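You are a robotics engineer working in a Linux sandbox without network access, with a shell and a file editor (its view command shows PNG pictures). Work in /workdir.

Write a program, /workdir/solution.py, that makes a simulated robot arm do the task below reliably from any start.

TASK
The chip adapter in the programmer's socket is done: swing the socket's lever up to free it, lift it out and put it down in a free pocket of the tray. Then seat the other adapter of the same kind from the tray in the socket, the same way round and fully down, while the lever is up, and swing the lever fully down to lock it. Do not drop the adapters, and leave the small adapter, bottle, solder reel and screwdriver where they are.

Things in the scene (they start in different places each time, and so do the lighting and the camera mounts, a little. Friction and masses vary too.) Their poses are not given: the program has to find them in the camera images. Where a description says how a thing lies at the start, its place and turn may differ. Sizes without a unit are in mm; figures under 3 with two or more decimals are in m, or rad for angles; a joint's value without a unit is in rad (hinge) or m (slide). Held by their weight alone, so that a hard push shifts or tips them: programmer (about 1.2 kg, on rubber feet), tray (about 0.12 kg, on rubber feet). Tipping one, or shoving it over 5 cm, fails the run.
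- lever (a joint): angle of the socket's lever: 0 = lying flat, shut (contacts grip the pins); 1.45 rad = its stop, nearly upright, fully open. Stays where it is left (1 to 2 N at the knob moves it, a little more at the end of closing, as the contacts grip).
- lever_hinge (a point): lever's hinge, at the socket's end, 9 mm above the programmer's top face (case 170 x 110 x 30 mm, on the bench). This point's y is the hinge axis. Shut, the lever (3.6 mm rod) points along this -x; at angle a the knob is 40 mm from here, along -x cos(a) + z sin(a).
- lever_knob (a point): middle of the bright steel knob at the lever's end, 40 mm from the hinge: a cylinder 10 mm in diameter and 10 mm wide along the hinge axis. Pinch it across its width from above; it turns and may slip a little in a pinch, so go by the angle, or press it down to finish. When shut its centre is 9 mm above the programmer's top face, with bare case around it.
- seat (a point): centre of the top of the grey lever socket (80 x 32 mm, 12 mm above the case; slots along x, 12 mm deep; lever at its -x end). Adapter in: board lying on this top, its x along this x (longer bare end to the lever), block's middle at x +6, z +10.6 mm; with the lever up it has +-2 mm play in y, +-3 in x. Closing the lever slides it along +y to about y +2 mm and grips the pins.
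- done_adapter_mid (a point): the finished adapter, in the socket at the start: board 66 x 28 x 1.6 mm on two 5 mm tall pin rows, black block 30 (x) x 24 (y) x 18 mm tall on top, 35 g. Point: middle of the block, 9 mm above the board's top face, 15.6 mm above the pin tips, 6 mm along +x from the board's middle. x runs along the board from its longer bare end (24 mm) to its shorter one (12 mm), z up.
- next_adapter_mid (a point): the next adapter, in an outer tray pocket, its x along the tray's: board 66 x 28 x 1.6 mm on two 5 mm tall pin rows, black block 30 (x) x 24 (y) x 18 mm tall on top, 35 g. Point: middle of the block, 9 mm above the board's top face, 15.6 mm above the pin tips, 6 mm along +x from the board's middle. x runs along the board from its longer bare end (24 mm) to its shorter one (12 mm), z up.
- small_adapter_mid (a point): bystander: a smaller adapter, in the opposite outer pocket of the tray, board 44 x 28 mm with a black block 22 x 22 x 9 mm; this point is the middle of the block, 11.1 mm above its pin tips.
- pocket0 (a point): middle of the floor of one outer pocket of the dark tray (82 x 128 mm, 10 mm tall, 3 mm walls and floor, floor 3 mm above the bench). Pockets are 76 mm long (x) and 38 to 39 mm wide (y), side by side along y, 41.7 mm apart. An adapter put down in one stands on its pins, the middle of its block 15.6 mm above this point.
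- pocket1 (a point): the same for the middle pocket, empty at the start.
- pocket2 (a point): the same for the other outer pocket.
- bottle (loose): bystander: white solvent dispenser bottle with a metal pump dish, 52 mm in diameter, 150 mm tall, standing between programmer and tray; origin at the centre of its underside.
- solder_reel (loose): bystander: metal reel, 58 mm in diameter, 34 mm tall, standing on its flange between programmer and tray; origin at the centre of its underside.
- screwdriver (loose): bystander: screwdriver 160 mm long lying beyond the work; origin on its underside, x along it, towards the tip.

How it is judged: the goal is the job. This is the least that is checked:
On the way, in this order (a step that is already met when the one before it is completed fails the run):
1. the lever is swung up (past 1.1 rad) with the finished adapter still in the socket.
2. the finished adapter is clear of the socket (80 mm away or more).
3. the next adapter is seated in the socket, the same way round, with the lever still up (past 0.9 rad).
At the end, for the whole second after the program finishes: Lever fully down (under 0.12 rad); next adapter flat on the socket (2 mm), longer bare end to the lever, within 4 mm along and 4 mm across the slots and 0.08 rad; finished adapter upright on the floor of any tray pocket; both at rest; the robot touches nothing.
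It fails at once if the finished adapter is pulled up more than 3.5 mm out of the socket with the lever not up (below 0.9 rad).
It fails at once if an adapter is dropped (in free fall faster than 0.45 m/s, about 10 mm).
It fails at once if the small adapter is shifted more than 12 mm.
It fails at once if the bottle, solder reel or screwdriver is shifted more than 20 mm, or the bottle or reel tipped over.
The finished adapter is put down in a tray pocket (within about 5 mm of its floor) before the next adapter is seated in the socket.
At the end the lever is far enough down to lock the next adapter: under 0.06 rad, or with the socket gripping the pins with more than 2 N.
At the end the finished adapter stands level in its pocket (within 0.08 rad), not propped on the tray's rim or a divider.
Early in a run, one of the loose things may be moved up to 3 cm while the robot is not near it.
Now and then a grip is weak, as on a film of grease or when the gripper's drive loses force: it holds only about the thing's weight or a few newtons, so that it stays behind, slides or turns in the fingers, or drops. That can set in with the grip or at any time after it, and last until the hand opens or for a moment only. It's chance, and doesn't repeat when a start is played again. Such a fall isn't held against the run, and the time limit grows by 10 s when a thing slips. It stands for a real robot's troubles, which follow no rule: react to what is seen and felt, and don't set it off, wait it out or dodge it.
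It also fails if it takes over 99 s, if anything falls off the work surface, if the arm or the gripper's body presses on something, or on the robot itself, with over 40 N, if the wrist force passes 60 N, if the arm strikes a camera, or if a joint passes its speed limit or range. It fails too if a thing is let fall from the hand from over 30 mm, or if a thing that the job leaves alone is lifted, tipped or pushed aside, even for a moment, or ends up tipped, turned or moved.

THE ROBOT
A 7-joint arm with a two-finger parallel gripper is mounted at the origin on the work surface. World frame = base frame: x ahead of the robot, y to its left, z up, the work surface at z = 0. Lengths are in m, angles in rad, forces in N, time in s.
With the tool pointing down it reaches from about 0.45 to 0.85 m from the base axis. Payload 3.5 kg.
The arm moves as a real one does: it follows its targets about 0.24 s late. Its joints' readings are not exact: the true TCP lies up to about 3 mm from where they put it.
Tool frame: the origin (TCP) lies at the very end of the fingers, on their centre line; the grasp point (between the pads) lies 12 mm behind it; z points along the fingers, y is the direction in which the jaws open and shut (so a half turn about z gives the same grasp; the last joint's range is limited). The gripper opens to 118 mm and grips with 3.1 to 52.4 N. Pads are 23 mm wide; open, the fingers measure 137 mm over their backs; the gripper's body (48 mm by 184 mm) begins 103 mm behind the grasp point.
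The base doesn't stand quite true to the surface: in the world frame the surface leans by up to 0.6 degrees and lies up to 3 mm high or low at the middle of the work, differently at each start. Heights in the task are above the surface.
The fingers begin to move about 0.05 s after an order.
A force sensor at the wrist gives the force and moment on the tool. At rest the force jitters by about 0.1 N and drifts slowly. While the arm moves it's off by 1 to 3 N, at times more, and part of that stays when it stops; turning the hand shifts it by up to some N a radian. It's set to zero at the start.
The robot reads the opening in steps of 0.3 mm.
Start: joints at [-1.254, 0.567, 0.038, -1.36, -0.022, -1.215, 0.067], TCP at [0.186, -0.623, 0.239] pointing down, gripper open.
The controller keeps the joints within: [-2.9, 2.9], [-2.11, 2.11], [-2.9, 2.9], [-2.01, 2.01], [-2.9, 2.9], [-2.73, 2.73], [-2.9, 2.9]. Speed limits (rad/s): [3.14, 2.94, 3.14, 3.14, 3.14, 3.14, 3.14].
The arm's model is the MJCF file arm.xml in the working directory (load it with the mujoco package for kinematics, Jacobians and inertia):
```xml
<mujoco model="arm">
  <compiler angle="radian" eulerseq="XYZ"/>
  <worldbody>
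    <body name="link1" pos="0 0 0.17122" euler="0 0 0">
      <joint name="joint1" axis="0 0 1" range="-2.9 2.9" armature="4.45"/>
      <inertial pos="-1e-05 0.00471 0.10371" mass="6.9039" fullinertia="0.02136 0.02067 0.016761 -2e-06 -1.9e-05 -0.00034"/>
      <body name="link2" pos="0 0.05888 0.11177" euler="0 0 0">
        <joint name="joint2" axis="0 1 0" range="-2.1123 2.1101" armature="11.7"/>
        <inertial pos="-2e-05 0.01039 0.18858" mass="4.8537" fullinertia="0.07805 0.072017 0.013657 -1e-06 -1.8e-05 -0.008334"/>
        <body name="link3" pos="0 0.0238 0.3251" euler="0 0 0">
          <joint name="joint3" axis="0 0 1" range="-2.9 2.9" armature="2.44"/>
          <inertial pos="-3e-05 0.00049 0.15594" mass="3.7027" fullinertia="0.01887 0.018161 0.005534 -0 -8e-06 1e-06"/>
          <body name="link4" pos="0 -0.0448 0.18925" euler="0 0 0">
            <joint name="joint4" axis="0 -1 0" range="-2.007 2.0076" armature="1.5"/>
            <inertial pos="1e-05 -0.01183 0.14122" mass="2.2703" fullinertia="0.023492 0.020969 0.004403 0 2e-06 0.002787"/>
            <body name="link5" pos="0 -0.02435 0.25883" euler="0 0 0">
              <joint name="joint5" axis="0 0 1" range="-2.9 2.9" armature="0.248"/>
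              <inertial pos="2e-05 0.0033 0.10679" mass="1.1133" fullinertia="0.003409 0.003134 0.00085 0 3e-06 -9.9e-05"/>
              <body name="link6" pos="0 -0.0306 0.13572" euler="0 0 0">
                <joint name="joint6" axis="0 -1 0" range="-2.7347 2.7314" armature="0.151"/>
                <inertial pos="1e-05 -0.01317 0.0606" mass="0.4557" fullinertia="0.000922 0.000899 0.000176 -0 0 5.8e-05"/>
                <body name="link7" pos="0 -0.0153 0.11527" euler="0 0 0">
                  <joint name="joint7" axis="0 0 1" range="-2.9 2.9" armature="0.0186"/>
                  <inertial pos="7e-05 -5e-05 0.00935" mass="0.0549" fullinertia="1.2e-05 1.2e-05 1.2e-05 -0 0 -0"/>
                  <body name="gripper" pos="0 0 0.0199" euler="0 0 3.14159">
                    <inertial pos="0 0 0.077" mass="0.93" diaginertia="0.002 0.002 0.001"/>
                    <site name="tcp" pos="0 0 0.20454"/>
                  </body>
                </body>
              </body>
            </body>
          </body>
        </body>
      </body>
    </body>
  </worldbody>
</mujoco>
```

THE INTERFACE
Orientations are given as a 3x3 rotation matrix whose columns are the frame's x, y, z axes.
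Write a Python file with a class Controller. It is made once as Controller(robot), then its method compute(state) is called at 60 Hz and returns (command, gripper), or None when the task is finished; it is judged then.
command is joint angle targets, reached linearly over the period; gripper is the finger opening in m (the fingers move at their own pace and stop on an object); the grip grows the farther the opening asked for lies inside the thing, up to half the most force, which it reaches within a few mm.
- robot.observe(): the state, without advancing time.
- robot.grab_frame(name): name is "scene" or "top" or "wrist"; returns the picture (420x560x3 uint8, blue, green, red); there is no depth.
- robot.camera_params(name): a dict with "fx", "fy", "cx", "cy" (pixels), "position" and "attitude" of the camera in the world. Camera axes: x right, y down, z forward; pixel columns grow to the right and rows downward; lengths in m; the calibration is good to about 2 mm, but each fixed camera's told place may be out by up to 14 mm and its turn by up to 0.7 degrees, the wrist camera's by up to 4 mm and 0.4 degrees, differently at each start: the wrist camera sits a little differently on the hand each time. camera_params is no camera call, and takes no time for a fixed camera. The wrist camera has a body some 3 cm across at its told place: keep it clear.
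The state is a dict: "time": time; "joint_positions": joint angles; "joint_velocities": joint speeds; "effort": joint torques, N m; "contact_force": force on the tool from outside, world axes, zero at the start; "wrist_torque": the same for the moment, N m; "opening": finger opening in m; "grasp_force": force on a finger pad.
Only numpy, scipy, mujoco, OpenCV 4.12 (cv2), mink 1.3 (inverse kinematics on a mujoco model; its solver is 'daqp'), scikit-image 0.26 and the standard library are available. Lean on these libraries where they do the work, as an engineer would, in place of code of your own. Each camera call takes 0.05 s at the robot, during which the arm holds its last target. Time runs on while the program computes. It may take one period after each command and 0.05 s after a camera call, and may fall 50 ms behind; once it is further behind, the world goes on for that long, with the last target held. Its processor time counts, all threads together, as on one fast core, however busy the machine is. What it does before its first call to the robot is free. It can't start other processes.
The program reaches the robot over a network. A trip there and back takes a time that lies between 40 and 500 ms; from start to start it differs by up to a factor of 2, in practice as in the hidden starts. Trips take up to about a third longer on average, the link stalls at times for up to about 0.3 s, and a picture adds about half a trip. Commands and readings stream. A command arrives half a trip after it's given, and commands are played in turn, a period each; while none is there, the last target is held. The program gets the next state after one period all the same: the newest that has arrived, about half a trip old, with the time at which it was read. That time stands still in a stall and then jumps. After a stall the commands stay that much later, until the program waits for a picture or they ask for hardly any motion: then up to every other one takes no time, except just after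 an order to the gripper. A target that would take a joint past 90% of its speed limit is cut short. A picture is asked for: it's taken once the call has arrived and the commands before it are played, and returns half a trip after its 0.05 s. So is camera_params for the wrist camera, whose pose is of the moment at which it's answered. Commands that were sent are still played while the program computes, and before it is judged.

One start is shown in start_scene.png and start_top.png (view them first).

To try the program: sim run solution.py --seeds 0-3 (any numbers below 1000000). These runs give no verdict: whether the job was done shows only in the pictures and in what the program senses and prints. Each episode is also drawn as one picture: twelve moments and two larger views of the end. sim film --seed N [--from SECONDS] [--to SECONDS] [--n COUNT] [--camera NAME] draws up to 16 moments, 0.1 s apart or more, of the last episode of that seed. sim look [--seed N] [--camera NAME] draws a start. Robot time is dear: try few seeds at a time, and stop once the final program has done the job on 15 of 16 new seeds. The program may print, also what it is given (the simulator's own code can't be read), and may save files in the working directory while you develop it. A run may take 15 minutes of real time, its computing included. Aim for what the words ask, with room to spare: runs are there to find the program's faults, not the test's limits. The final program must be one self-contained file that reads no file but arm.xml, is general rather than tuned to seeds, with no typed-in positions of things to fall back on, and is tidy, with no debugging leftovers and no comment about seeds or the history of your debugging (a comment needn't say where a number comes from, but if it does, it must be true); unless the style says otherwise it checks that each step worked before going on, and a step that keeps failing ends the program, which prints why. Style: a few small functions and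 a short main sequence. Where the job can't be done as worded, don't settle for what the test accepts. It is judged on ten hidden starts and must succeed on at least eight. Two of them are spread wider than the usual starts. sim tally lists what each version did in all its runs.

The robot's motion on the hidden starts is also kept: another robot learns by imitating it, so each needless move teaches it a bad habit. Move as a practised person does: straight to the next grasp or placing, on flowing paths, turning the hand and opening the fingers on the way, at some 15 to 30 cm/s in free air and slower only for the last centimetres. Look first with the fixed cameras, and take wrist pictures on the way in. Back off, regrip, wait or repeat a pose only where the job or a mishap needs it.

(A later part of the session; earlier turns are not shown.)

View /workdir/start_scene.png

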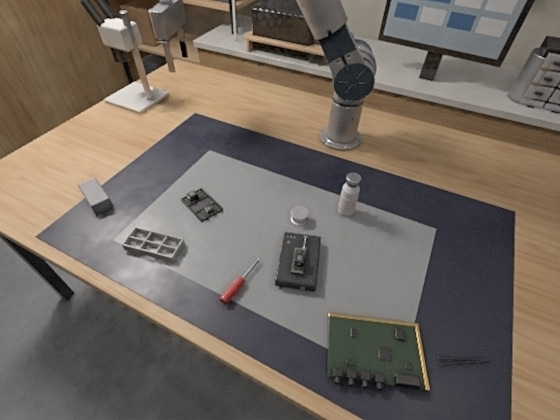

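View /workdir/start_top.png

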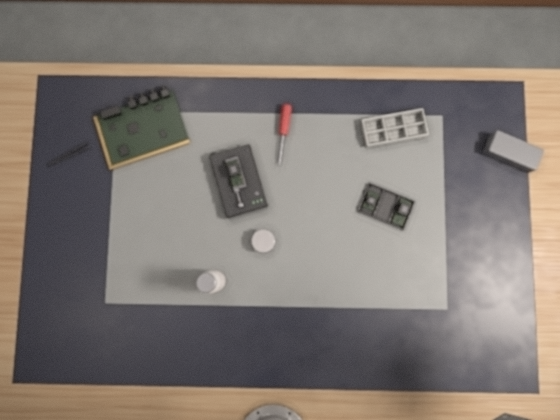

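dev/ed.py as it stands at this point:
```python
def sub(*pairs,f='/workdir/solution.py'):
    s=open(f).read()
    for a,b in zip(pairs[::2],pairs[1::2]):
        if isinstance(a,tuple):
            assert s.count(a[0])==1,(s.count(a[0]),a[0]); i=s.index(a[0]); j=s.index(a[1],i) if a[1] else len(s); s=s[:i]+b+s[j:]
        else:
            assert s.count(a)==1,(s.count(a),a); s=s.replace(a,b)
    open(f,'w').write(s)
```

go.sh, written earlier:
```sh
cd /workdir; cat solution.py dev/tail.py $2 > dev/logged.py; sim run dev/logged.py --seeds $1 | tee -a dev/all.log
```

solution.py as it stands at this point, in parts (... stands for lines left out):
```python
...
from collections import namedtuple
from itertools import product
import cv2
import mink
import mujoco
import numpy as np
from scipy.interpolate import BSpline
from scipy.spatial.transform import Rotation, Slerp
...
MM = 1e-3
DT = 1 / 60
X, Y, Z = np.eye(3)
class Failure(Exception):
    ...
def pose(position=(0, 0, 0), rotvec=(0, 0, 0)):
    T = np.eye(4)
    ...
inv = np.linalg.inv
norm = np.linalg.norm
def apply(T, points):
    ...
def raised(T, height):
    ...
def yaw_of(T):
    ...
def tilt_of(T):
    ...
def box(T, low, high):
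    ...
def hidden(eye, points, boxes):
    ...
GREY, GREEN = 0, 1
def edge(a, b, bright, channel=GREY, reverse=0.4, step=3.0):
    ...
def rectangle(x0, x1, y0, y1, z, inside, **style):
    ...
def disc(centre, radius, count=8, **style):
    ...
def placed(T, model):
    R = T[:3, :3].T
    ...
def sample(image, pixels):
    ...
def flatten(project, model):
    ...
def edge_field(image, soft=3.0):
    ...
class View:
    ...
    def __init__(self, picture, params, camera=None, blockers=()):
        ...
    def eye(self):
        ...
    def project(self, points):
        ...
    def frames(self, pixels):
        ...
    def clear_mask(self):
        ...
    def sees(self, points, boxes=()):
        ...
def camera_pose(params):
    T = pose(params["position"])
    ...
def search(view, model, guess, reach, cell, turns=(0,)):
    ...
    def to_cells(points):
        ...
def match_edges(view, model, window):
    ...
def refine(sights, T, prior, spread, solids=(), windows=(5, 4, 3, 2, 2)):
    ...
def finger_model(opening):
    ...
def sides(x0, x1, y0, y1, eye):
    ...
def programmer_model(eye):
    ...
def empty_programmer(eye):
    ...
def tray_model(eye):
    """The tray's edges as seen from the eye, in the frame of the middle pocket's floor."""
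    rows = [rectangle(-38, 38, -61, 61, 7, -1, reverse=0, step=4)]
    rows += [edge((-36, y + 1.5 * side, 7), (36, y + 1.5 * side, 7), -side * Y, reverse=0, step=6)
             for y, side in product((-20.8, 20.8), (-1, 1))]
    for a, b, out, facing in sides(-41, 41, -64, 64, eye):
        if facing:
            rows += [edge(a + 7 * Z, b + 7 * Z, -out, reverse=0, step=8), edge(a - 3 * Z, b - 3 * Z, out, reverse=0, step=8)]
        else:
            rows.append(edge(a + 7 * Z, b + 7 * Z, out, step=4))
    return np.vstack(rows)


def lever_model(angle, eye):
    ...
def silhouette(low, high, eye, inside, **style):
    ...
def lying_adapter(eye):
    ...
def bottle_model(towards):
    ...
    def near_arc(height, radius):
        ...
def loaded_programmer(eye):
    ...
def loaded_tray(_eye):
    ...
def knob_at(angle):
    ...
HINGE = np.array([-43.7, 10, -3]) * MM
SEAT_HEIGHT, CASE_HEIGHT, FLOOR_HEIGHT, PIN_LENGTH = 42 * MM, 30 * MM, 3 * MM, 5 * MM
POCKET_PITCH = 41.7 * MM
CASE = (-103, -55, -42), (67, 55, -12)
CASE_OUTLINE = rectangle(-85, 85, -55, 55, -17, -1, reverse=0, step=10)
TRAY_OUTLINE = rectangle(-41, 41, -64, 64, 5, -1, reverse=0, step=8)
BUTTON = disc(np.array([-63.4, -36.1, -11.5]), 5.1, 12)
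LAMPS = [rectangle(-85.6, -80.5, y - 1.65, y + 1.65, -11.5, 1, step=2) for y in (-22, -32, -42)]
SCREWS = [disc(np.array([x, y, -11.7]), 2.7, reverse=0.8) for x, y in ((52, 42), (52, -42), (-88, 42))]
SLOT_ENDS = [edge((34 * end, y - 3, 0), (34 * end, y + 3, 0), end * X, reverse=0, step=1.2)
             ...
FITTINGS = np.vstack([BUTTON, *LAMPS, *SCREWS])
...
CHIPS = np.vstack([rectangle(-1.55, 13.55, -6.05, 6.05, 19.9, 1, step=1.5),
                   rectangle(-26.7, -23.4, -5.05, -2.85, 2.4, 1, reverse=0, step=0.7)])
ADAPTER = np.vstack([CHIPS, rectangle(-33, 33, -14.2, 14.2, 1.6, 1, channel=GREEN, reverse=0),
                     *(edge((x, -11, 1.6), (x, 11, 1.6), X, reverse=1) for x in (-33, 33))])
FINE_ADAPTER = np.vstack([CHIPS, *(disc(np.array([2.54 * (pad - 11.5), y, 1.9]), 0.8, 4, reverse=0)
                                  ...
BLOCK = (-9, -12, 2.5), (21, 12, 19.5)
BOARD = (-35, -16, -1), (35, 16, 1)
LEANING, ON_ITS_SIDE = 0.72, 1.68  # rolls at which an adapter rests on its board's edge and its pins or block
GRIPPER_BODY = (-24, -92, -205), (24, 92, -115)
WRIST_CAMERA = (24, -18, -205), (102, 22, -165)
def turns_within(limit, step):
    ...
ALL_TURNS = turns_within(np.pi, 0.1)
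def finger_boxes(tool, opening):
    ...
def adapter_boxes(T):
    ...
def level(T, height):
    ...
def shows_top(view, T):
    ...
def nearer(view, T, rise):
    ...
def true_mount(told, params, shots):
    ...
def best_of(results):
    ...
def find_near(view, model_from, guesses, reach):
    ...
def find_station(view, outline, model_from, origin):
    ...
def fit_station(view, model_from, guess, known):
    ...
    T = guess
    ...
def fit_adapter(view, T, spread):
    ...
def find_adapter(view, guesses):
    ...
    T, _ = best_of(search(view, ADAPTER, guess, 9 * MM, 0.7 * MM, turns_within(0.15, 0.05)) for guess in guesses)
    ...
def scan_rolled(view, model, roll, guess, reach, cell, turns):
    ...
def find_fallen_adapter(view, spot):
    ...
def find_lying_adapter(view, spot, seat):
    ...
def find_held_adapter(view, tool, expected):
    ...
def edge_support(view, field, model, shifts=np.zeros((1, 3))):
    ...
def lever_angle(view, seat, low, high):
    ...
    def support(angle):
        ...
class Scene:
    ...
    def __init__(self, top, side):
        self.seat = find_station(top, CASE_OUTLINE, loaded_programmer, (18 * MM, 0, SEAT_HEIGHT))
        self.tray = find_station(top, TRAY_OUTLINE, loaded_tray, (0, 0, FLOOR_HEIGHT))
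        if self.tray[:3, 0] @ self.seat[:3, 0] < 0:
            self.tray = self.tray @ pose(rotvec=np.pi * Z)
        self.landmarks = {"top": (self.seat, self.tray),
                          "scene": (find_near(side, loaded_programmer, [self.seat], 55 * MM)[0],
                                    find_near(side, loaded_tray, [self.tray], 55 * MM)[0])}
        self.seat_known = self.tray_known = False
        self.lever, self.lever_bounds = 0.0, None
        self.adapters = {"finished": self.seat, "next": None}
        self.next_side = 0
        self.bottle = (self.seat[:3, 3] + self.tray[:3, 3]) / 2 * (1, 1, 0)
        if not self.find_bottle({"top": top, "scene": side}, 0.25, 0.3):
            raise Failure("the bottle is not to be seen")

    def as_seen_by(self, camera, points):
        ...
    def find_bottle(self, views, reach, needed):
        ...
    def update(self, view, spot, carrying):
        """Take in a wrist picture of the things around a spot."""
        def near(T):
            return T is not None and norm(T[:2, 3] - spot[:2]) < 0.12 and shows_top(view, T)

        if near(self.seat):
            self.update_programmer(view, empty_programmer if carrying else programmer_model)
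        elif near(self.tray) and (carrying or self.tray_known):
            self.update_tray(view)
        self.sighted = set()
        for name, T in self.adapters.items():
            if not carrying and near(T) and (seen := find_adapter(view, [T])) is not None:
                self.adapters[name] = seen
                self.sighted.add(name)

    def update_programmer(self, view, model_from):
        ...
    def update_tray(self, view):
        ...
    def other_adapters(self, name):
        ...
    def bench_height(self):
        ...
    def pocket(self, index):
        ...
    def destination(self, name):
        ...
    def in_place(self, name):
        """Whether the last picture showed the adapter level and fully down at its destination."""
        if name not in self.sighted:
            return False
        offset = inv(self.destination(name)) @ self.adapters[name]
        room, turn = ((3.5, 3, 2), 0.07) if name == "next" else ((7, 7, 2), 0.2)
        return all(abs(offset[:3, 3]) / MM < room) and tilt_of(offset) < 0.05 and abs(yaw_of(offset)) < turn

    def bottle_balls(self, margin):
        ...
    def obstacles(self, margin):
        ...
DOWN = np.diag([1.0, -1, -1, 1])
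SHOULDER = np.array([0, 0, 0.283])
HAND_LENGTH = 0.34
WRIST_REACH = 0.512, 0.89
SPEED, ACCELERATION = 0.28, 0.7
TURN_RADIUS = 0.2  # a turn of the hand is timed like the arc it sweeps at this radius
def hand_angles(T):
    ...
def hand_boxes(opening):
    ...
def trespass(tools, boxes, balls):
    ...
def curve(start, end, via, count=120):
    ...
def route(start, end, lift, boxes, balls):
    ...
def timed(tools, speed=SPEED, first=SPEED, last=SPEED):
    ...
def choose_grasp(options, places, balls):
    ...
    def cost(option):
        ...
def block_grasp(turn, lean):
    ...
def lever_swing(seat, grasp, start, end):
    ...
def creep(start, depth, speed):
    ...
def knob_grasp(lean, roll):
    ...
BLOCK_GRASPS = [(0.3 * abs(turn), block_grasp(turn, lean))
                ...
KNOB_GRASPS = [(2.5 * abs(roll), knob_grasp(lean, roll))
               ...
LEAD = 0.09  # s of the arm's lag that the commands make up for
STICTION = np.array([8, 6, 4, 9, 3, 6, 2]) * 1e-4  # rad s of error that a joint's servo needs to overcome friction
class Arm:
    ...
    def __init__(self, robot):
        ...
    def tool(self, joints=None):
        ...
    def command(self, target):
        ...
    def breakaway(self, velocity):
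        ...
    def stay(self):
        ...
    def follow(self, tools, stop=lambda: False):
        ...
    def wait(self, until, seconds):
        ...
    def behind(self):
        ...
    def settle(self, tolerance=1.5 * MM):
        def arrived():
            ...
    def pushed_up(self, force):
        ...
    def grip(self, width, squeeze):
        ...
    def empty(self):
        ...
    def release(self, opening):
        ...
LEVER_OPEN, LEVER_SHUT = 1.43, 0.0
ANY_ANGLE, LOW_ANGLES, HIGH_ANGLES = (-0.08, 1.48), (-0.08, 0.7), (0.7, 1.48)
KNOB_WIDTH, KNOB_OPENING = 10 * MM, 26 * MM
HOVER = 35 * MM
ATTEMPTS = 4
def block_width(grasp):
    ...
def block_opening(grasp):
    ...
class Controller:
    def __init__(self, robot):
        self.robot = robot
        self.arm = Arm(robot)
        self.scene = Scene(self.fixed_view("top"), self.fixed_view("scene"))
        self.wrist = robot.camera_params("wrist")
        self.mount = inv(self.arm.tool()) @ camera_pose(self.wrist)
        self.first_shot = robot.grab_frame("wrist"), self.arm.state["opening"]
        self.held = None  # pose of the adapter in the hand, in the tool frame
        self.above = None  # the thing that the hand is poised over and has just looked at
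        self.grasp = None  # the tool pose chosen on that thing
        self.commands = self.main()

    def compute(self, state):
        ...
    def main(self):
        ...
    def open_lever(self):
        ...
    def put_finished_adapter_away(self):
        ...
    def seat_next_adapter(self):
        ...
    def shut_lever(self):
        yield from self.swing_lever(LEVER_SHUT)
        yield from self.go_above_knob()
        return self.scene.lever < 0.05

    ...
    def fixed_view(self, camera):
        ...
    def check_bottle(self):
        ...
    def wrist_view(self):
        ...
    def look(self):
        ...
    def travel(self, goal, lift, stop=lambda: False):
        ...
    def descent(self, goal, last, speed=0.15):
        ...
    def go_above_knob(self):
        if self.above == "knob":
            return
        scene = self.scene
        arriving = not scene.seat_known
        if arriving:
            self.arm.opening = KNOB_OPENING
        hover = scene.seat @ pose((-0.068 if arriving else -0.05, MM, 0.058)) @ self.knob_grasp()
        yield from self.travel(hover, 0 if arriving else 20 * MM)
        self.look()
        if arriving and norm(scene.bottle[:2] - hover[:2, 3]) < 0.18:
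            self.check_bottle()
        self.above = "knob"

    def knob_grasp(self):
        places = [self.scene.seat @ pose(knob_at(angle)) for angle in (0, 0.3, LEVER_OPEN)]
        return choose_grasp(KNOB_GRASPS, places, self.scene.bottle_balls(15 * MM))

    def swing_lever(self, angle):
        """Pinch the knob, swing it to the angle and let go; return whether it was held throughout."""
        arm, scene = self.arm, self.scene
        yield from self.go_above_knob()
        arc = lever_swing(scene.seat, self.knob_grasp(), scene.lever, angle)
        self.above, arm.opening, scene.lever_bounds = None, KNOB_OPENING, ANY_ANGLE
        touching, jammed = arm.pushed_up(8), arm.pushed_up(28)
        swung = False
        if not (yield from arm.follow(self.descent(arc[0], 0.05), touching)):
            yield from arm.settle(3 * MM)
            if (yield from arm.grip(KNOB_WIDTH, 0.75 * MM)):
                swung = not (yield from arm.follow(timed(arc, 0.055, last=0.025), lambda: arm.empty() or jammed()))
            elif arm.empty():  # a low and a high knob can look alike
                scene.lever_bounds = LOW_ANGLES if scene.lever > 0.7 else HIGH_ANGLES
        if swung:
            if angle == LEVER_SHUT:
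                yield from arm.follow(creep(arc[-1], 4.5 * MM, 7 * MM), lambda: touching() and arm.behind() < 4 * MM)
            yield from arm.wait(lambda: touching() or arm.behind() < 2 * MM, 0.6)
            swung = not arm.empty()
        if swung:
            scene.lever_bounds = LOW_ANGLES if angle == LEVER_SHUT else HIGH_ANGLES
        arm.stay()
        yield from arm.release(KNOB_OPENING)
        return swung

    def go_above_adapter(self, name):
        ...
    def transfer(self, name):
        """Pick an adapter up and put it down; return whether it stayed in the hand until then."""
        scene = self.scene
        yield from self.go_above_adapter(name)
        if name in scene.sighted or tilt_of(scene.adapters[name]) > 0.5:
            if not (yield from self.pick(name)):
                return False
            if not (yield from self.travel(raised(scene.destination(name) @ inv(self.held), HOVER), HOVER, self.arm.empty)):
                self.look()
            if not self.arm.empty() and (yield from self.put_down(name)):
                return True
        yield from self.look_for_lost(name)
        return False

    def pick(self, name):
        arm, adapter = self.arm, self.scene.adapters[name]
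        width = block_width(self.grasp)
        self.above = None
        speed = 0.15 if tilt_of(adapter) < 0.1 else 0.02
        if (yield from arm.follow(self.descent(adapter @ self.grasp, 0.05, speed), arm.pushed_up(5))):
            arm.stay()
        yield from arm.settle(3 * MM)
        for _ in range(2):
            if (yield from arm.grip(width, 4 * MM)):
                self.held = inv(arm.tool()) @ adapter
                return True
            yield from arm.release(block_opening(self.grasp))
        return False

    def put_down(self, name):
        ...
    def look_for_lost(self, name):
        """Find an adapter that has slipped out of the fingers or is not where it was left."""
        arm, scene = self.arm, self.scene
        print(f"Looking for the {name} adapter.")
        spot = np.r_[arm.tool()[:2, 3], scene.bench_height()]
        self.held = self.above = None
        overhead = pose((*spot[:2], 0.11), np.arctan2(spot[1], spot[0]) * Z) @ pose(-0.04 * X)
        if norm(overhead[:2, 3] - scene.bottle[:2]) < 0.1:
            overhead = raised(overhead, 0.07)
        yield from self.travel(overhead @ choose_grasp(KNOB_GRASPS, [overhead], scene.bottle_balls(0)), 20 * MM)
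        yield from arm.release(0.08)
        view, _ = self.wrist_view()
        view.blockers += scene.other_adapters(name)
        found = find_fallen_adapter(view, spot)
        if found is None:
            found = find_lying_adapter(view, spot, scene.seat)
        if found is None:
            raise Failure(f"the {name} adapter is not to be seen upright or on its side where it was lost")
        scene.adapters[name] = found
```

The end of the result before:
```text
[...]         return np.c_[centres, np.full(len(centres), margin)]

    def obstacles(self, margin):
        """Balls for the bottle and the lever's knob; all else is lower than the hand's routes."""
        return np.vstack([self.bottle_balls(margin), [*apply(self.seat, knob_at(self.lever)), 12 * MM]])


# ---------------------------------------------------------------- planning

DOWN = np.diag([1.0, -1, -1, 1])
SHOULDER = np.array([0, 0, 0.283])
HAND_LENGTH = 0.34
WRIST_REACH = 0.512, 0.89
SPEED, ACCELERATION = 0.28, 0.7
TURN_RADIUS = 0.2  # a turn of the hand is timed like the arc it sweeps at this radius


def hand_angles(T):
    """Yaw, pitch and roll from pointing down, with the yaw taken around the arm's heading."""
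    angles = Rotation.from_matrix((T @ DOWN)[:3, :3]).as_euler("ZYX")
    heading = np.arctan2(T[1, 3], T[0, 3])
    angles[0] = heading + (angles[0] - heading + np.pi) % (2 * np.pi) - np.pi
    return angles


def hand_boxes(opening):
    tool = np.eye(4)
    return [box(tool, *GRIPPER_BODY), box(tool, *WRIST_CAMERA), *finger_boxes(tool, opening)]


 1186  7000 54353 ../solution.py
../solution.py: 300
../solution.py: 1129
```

```bash
cd /workdir/dev; python - <<'E'
from ed import sub
sub('''        self.sighted = set()
''','',
'''        self.seat_known = self.tray_known = False
        self.lever, self.lever_bounds = 0.0, None
''','''        self.seat_known = self.tray_known = False  # whether the wrist camera has measured them
        self.lever = 0.0
        self.lever_bounds = None  # if set, the next picture measures the lever between these
''',
'''        self.next_side = 0
''','''        self.sighted = set()  # the adapters that have been seen since they were last touched
        self.next_side = 0
''',
'Whether the last picture showed the adapter level','Whether the adapter has been seen level',
('''        if name in scene.sighted or tilt''','        yield from self.look_for_lost(name)'),'''        if scene.in_place(name):
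            return True
        if name in scene.sighted:
            if not (yield from self.pick(name)):
                return False
            hover = raised(scene.destination(name) @ inv(self.held), HOVER)
            if not (yield from self.travel(hover, HOVER, self.arm.empty)):
                self.look()
            if not self.arm.empty() and (yield from self.put_down(name)):
                return True
''',
'''        self.above = None
        speed''','''        self.above = None
        self.scene.sighted.discard(name)
        speed''',
'''        scene.adapters[name] = found
''','''        scene.adapters[name] = found
        scene.sighted.add(name)
''',
'''        yield from self.swing_lever(LEVER_SHUT)
''','''        if not (yield from self.swing_lever(LEVER_SHUT)):
            return False
''',
'def knob_grasp(self)','def best_knob_grasp(self)','0.058)) @ self.knob_grasp()','0.058)) @ self.best_knob_grasp()','scene.seat, self.knob_grasp()','scene.seat, self.best_knob_grasp()',
'reverse=0, step=8), edge(a - 3','reverse=0, step=8),\n                     edge(a - 3',
'''    def pick(self, name):
''','''    def pick(self, name):
        """Come down on the adapter's block and grip it; return whether the grip is firm."""
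''')
E
awk 'length>120{print FNR}' ../solution.py; bash go.sh 14,18,28,35 | cut -c1-170
```

```text
seed 14: ran (31.38 s, 1.42 s of it while the program computed)
  peaks (forces smoothed over 0.04 s; joint_speed as a share of its limit): {'wrist_N': 10.73, 'joint_speed': 0.24}
  printed:
    tag 426145
    rough [642.5, 301.6, 42.0, 0.0, 0.0, 25.8] [494.0, -296.1, 3.0, 0.0, 0.0, 13.8] [530.  10.   0.]
    5.8 seat [647.8, 285.5, 39.6, -0.1, -0.1, 24.7] lev 0.00 ('f', [-0.0, 2.0, -0.0, -0.0, -0.0, 0.1]) cpu 0.28 [535.  -6.]
    10.3 seat [648.2, 285.7, 39.8, 0.1, 0.0, 24.7] lev 1.37 ('f', [-0.3, 2.0, -0.2, -0.1, -0.1, 0.1]) cpu 0.12 [532. -10.]
    14.8 tray [496.2, -308.1, 7.3, 0.0, -0.1, 14.8] lev 1.37 ('held', [-0.2, -0.1, -0.5, -0.0, -0.3, 0.1]) cpu 0.21 [532. -10.]
    17.9 tray [496.1, -308.4, 7.1, -0.2, -0.1, 14.8] lev 1.37 ('f', [0.7, -0.5, 0.2, 0.2, -0.0, -0.0]) ('n', [1.1, 41.6, 0.3, 0.2, -0.0, 0.0]) cpu 0.14 [532.  -6.]
    22.3 seat [648.0, 285.6, 39.8, -0.0, -0.1, 24.7] lev 1.37 ('held', [-0.2, -0.3, -0.3, -0.4, -0.4, 0.1]) cpu 0.08 [532.  -6.]
    25.4 seat [647.8, 285.7, 39.8, -0.0, -0.1, 24.7] lev 1.37 ('n', [0.4, -0.1, 0.1, 0.0, -0.1, -0.0]) cpu 0.11 [532.  -6.]
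    29.9 seat [647.8, 285.6, 39.6, 0.0, -0.1, 24.7] lev 0.01 ('n', [0.5, 1.9, 0.2, -0.1, -0.1, 0.1]) cpu 0.12 [532.  -6.]
    The adapters are swapped and the lever is locked.
    weak [] [] peak 26.825 [-1. -0. 11.]
seed 18: ran (32.57 s, 1.24 s of it while the program computed)
  peaks (forces smoothed over 0.04 s; joint_speed as a share of its limit): {'wrist_N': 10.03, 'joint_speed': 0.31}
  printed:
    tag 414553
    rough [528.3, 275.3, 42.0, 0.0, 0.0, -29.2] [419.5, -269.0, 3.0, 0.0, 0.0, 4.6] [470. -14.   0.]
    6.0 seat [523.0, 269.1, 42.5, 0.1, 0.1, -28.8] lev 0.00 ('f', [-0.3, 1.9, -0.0, 0.0, -0.0, 0.0]) cpu 0.28 [465. -21.]
    10.5 seat [523.2, 269.2, 43.0, 0.1, -0.1, -28.7] lev 1.35 ('f', [-0.6, 1.9, -0.5, -0.0, 0.1, 0.1]) cpu 0.12 [465. -21.]
    15.0 tray [412.6, -281.0, 7.2, 0.1, -0.2, 5.2] lev 1.35 ('held', [-0.5, 0.1, -1.3, 0.0, 0.0, -0.0]) cpu 0.19 [465. -21.]
    18.4 tray [412.7, -281.2, 7.2, 0.2, -0.2, 5.3] lev 1.35 ('f', [0.7, 1.0, -0.0, -0.1, -0.0, -0.2]) ('n', [-2.9, -41.6, 0.1, -0.1, -0.0, -0.0]) cpu 0.12 [465. -24.]
    23.0 seat [522.5, 269.2, 43.0, 0.0, -0.2, -28.8] lev 1.35 ('held', [0.1, -0.3, -0.0, -0.2, -0.4, 0.0]) cpu 0.07 [465. -24.]
    26.6 seat [523.1, 269.1, 42.7, 0.0, -0.0, -28.8] lev 1.35 ('n', [0.2, -0.2, 0.3, -0.0, -0.2, 0.1]) cpu 0.11 [465. -24.]
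    31.1 seat [522.3, 270.1, 42.7, 0.1, 0.0, -28.9] lev 0.01 ('n', [0.3, 1.9, 0.2, -0.1, -0.2, 0.1]) cpu 0.14 [465. -24.]
    The adapters are swapped and the lever is locked.
    weak [19.5167] [25.05] peak 17.0 [ 1.  1. 11.]
seed 28: ran (29.57 s, 1.2 s of it while the program computed)
  peaks (forces smoothed over 0.04 s; joint_speed as a share of its limit): {'wrist_N': 13.42, 'joint_speed': 0.34}
  printed:
    tag 422570
    rough [513.6, -106.7, 42.0, 0.0, 0.0, -32.1] [563.9, 121.7, 3.0, 0.0, 0.0, 32.1] [357. -20.   0.]
    4.5 seat [516.5, -119.3, 44.2, 0.2, -0.1, -32.2] lev 0.00 ('f', [-0.2, 1.8, -0.0, 0.0, -0.0, -0.0]) cpu 0.28 [360. -33.]
    9.6 seat [515.5, -118.8, 43.2, 0.1, -0.3, -32.5] lev 1.40 ('f', [0.7, 2.0, 0.9, 0.1, 0.1, 0.0]) cpu 0.13 [363. -33.]
    13.1 tray [569.8, 105.0, 9.4, 0.1, -0.1, 31.0] lev 1.40 ('held', [-1.0, -0.3, -0.8, -0.2, -0.3, 0.0]) cpu 0.20 [363. -33.]
    16.5 tray [570.1, 104.5, 9.2, -0.0, -0.2, 31.0] lev 1.40 ('f', [-0.3, -1.2, 0.2, 0.1, 0.0, -0.0]) ('n', [2.0, 41.6, 0.3, 0.1, 0.0, 0.1]) cpu 0.11 [363. -30.]
    20.1 seat [515.5, -118.3, 43.8, 0.0, -0.3, -32.5] lev 1.40 ('held', [0.1, -0.1, 0.5, -0.2, -0.5, 0.0]) cpu 0.08 [363. -30.]
    23.2 seat [516.6, -118.6, 44.3, 0.1, -0.3, -32.5] lev 1.40 ('n', [-0.6, 0.4, -0.5, -0.1, -0.0, 0.1]) cpu 0.09 [363. -30.]
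    28.1 seat [516.3, -118.3, 44.2, 0.1, -0.2, -32.5] lev 0.01 ('n', [-0.5, 1.9, -0.3, -0.1, -0.1, 0.0]) cpu 0.13 [363. -30.]
    The adapters are swapped and the lever is locked.
    weak [] [] peak 21.625 [-3.  2. 15.]
seed 35: ran (30.73 s, 1.27 s of it while the program computed)
  peaks (forces smoothed over 0.04 s; joint_speed as a share of its limit): {'wrist_N': 12.29, 'joint_speed': 0.32}
  printed:
    tag 430244
    rough [598.6, 128.5, 42.0, 0.0, 0.0, 30.4] [541.8, -314.1, 3.0, 0.0, 0.0, 27.5] [486. -12.   0.]
    5.7 seat [597.0, 126.8, 41.9, 0.3, 0.1, 30.7] lev 0.00 ('f', [-0.1, 2.0, -0.0, 0.0, 0.0, 0.1]) cpu 0.26 [485. -14.]
    10.5 seat [597.4, 127.3, 42.2, 0.1, 0.1, 30.6] lev 1.36 ('f', [-0.5, 2.0, -0.2, 0.2, 0.0, 0.0]) cpu 0.12 [485. -14.]
    14.5 tray [537.4, -313.8, 5.7, 0.1, -0.1, 28.2] lev 1.36 ('held', [-1.0, 0.2, -1.9, 0.0, -0.0, 0.1]) cpu 0.21 [485. -14.]
    17.8 tray [537.5, -314.0, 5.3, -0.0, -0.1, 28.3] lev 1.36 ('f', [1.3, -1.0, 0.4, 0.1, 0.0, -0.1]) ('n', [3.0, 41.6, 0.5, 0.1, 0.0, -0.1]) cpu 0.11 [485. -10.]
    21.5 seat [596.9, 126.9, 42.1, 0.1, -0.1, 30.6] lev 1.36 ('held', [-0.5, 0.1, -0.9, 0.1, -0.1, 0.1]) cpu 0.08 [485. -10.]
    24.7 seat [596.9, 127.3, 42.0, 0.2, 0.0, 30.6] lev 1.36 ('n', [0.7, 0.0, 0.1, -0.1, -0.1, -0.1]) cpu 0.09 [485. -10.]
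    29.3 seat [596.6, 127.8, 42.0, 0.2, 0.1, 30.4] lev 0.00 ('n', [0.5, 1.9, 0.0, -0.2, -0.2, 0.1]) cpu 0.14 [485. -10.]
    The adapters are swapped and the lever is locked.
    weak [] [] peak 26.225 [ 3. -7. 10.]
seed 14 drawn, picture: /workdir/pics/film_33_14.png
seed 18 drawn, picture: /workdir/pics/film_33_18.png
seed 28 drawn, picture: /workdir/pics/film_33_28.png
seed 35 drawn, picture: /workdir/pics/film_33_35.png
4 run
```

```bash
cd /workdir; md5sum solution.py; sim run solution.py --seeds 1000-1007 | tee dev/final1.log; sim tally | tail -14
```

```text
2d271ebc362bc1c0904c292ff21eb3e5  solution.py
seed 1000: ran (32.22 s, 1.05 s of it while the program computed)
  peaks (forces smoothed over 0.04 s; joint_speed as a share of its limit): {'wrist_N': 8.63, 'joint_speed': 0.39}
  printed:
    The adapters are swapped and the lever is locked.
seed 1001: ran (31.21 s, 1.52 s of it while the program computed)
  peaks (forces smoothed over 0.04 s; joint_speed as a share of its limit): {'wrist_N': 12.49, 'joint_speed': 0.43}
  printed:
    The adapters are swapped and the lever is locked.
seed 1002: ran (30.26 s, 1.26 s of it while the program computed)
  peaks (forces smoothed over 0.04 s; joint_speed as a share of its limit): {'wrist_N': 12.17, 'joint_speed': 0.19}
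  printed:
    The adapters are swapped and the lever is locked.
seed 1003: ran (29.82 s, 1.13 s of it while the program computed)
  peaks (forces smoothed over 0.04 s; joint_speed as a share of its limit): {'wrist_N': 11.92, 'joint_speed': 0.34}
  printed:
    The adapters are swapped and the lever is locked.
seed 1004: ran (30.06 s, 1.07 s of it while the program computed)
  peaks (forces smoothed over 0.04 s; joint_speed as a share of its limit): {'wrist_N': 11.57, 'joint_speed': 0.29}
  printed:
    The adapters are swapped and the lever is locked.
seed 1005: ran (35.19 s, 1.4 s of it while the program computed)
  peaks (forces smoothed over 0.04 s; joint_speed as a share of its limit): {'wrist_N': 16.61, 'joint_speed': 0.29}
  printed:
    Looking for the next adapter.
    The step 'seat next adapter' did not work.
    The adapters are swapped and the lever is locked.
seed 1006: ran (40.23 s, 1.66 s of it while the program computed)
  peaks (forces smoothed over 0.04 s; joint_speed as a share of its limit): {'wrist_N': 13.46, 'joint_speed': 0.23}
  printed:
    The step 'shut lever' did not work.
    The step 'shut lever' did not work.
    The step 'shut lever' did not work.
    The step 'shut lever' did not work.
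    Stopped: 'shut lever' failed 4 times.
seed 1007: ran (36.36 s, 1.54 s of it while the program computed)
  peaks (forces smoothed over 0.04 s; joint_speed as a share of its limit): {'wrist_N': 11.46, 'joint_speed': 0.3}
  printed:
    Looking for the next adapter.
    The step 'seat next adapter' did not work.
    The adapters are swapped and the lever is locked.
seed 1000 drawn, picture: /workdir/pics/film_41_1000.png
seed 1001 drawn, picture: /workdir/pics/film_41_1001.png
seed 1002 drawn, picture: /workdir/pics/film_41_1002.png
seed 1003 drawn, picture: /workdir/pics/film_41_1003.png
seed 1004 drawn, picture: /workdir/pics/film_41_1004.png
seed 1005 drawn, picture: /workdir/pics/film_41_1005.png
seed 1006 drawn, picture: /workdir/pics/film_41_1006.png
seed 1007 drawn, picture: /workdir/pics/film_41_1007.png
8 run
version 1, dev/probe0.py: 1 runs, on seeds 0; peak wrist force 0 N, highest fall 0 mm, largest shift of a thing to be left alone 0 mm
version 2, dev/probe1.py: 3 runs, on seeds 0-2; peak wrist force 1 N, highest fall 0 mm, largest shift of a thing to be left alone 0 mm
version 3, dev/logged.py: 2 runs, on seeds 0-1; peak wrist force 33 N, highest fall 0 mm, largest shift of a thing to be left alone 0 mm
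version 4, dev/logged.py: 2 runs, on seeds 0-1; peak wrist force 16 N, highest fall 0 mm, largest shift of a thing to be left alone 0 mm
version 5, dev/logged.py: 4 runs, on seeds 10-11,23,25; peak wrist force 20 N, highest fall 0 mm, largest shift of a thing to be left alone 0 mm
version 6, dev/logged.py: 6 runs, on seeds 11,23,40-43; peak wrist force 21 N, highest fall 0 mm, largest shift of a thing to be left alone 0 mm
version 7, dev/logged.py: 5 runs, on seeds 23,42-45; peak wrist force 28 N, highest fall 1 mm, largest shift of a thing to be left alone 0 mm
version 8, dev/logged.py: 4 runs, on seeds 0-1,10,41; peak wrist force 17 N, highest fall 56 mm, largest shift of a thing to be left alone 0 mm
version 9, dev/logged.py: 2 runs, on seeds 10,41; peak wrist force 36 N, highest fall 55 mm, largest shift of a thing to be left alone 4 mm
version 10, dev/logged.py: 4 runs, on seeds 14,18,28,35; peak wrist force 13 N, highest fall 0 mm, largest shift of a thing to be left alone 0 mm
version 11, solution.py as it stands: 8 runs, on seeds 1000-1007; peak wrist force 17 N, highest fall 0 mm, largest shift of a thing to be left alone 3 mm
```

View /workdir/pics/film_41_1006.png

```bash
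cd /workdir; cat > dev/ends.py <<'E'
import cv2,numpy as np,sys
a=[]
for f in sys.argv[1:]:
    im=cv2.imread(f)[675:]; o=np.hstack([im[:360,130:450],im[60:420,690:1100]]); cv2.putText(o,f[-8:-4],(5,350),0,.8,(0,0,255),2); a.append(o)
a+=[a[0]*0]*(len(a)%2)
cv2.imwrite('/workdir/dev/m2.png',np.vstack([np.hstack(a[i:i+2]) for i in range(0,len(a),2)]))
E
python dev/ends.py pics/film_41_100?.png; bash dev/go.sh 1006 | cut -c1-170
```

View /workdir/dev/m2.png

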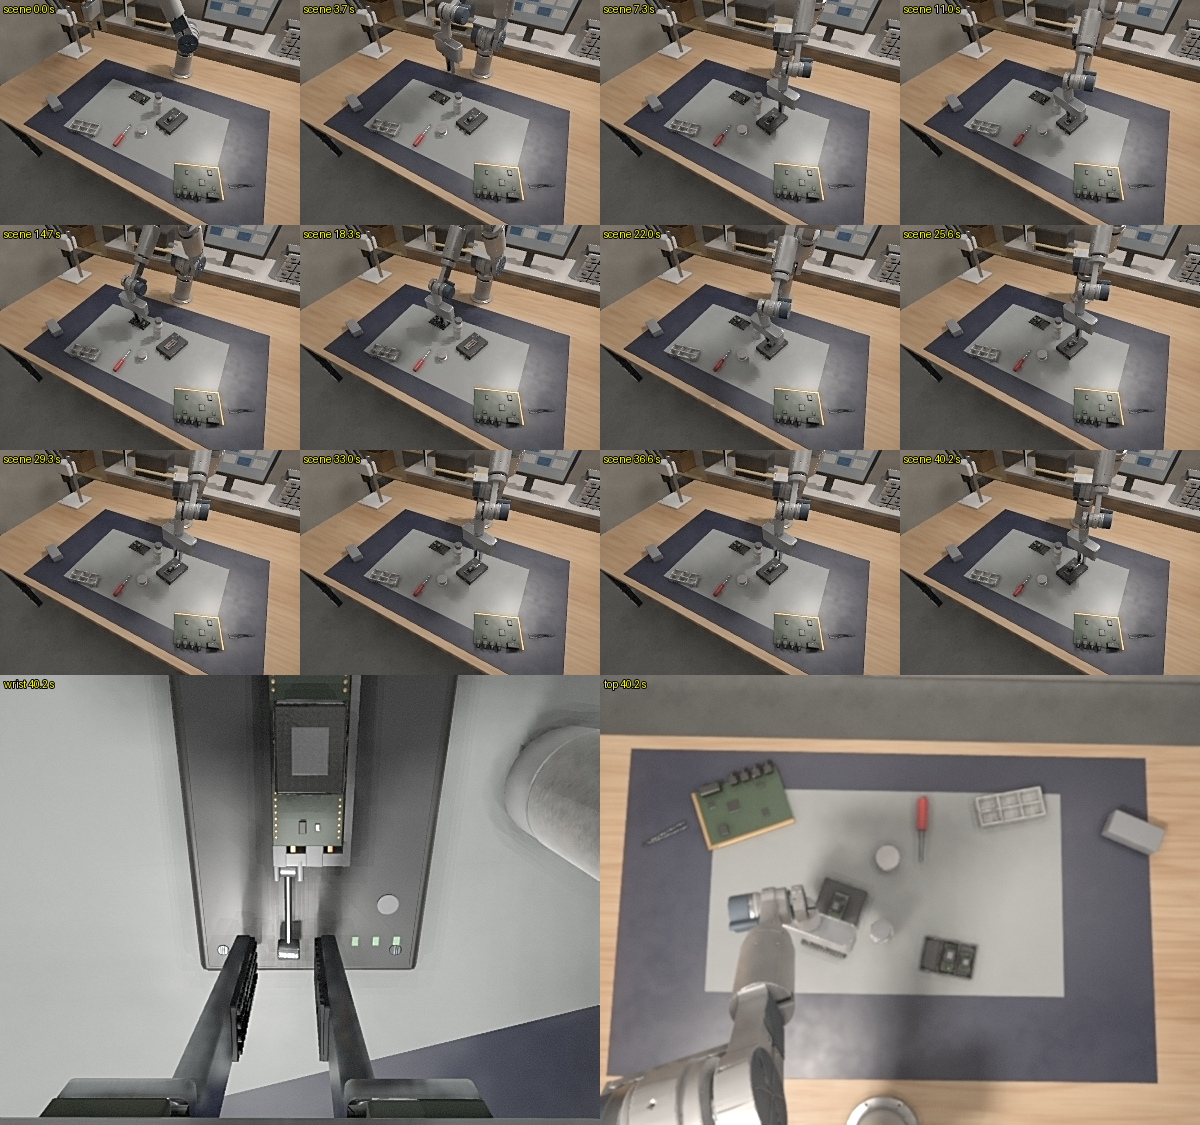

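```text
seed 1006: ran (50.67 s, 2.22 s of it while the program computed)
  peaks (forces smoothed over 0.04 s; joint_speed as a share of its limit): {'wrist_N': 20.83, 'joint_speed': 0.37}
  printed:
    tag 412378
    rough [515.2, 116.3, 42.0, 0.0, 0.0, -18.3] [409.3, -153.7, 3.0, 0.0, 0.0, -9.2] [466.   6.   0.]
    5.0 seat [516.5, 115.6, 42.6, 0.2, -0.0, -18.1] lev 0.00 ('f', [-0.3, 1.8, -0.0, 0.0, -0.0, 0.0]) cpu 0.31 [467.   5.]
    9.9 seat [516.0, 116.5, 42.6, 0.1, -0.1, -18.4] lev 1.38 ('f', [-2.3, 1.9, -3.8, -0.4, 1.3, 0.2]) cpu 0.11 [467.   5.]
    13.8 tray [408.0, -150.5, 5.7, 0.2, -0.1, -9.9] lev 1.38 ('held', [1.0, 0.1, 2.8, 0.3, -1.5, 0.1]) cpu 0.19 [467.   5.]
    17.2 tray [407.7, -150.8, 5.1, 0.1, -0.2, -9.8] lev 1.38 ('f', [0.6, -1.0, 0.5, 0.1, 0.1, -0.2]) ('n', [-2.4, 41.5, 0.6, 0.1, 0.1, -0.2]) cpu 0.13 [467.   9.]
    20.6 seat [516.1, 116.7, 42.7, 0.0, -0.2, -18.5] lev 1.38 ('held', [-7.8, 0.2, -9.0, -0.1, 0.9, 0.1]) cpu 0.27 [467.   9.]
    25.1 seat [516.2, 116.4, 42.9, 0.1, -0.0, -18.5] lev 1.38 ('n', [7.6, 0.1, -0.0, 0.5, -4.3, 0.3]) cpu 0.09 [467.   9.]
    The step 'seat next adapter' did not work.
    26.8 seat [515.7, 115.9, 42.6, 0.2, 0.1, -18.4] lev 1.38 ('n', [7.4, 0.3, 0.2, 0.3, -3.7, 0.4]) cpu 0.09 [464.   9.]
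    28.8 seat [516.2, 116.0, 42.9, 0.0, -0.0, -18.5] lev 1.38 ('held', [8.2, 0.2, -10.4, -0.0, -31.2, -0.4]) cpu 0.27 [464.   9.]
    33.2 seat [516.1, 116.4, 42.8, 0.2, -0.0, -18.5] lev 1.38 ('n', [0.8, -0.6, 0.1, -0.1, 0.0, -0.3]) cpu 0.09 [464.   9.]
    37.9 seat [516.1, 116.6, 42.9, 0.1, -0.1, -18.5] lev 0.15 ('n', [0.8, 1.7, -0.0, -0.0, 0.0, 0.1]) cpu 0.12 [464.   9.]
    The step 'shut lever' did not work.
    The step 'shut lever' did not work.
    41.5 seat [516.0, 116.7, 43.0, 0.1, -0.0, -18.5] lev 0.16 ('n', [0.8, 1.7, -0.1, -0.1, 0.0, 0.1]) cpu 0.13 [464.   9.]
    The step 'shut lever' did not work.
    45.1 seat [516.1, 116.7, 42.8, 0.1, -0.1, -18.5] lev 0.15 ('n', [0.7, 1.7, 0.0, -0.0, -0.0, 0.1]) cpu 0.11 [464.   9.]
    49.1 seat [516.0, 116.8, 42.9, 0.1, -0.1, -18.5] lev 0.16 ('n', [0.8, 1.7, -0.1, -0.0, -0.0, 0.1]) cpu 0.13 [464.   9.]
    The step 'shut lever' did not work.
    Stopped: 'shut lever' failed 4 times.
    weak [] [] peak 47.7 [-1. -2. 22.]
seed 1006 drawn, picture: /workdir/pics/film_42_1006.png
1 run
```

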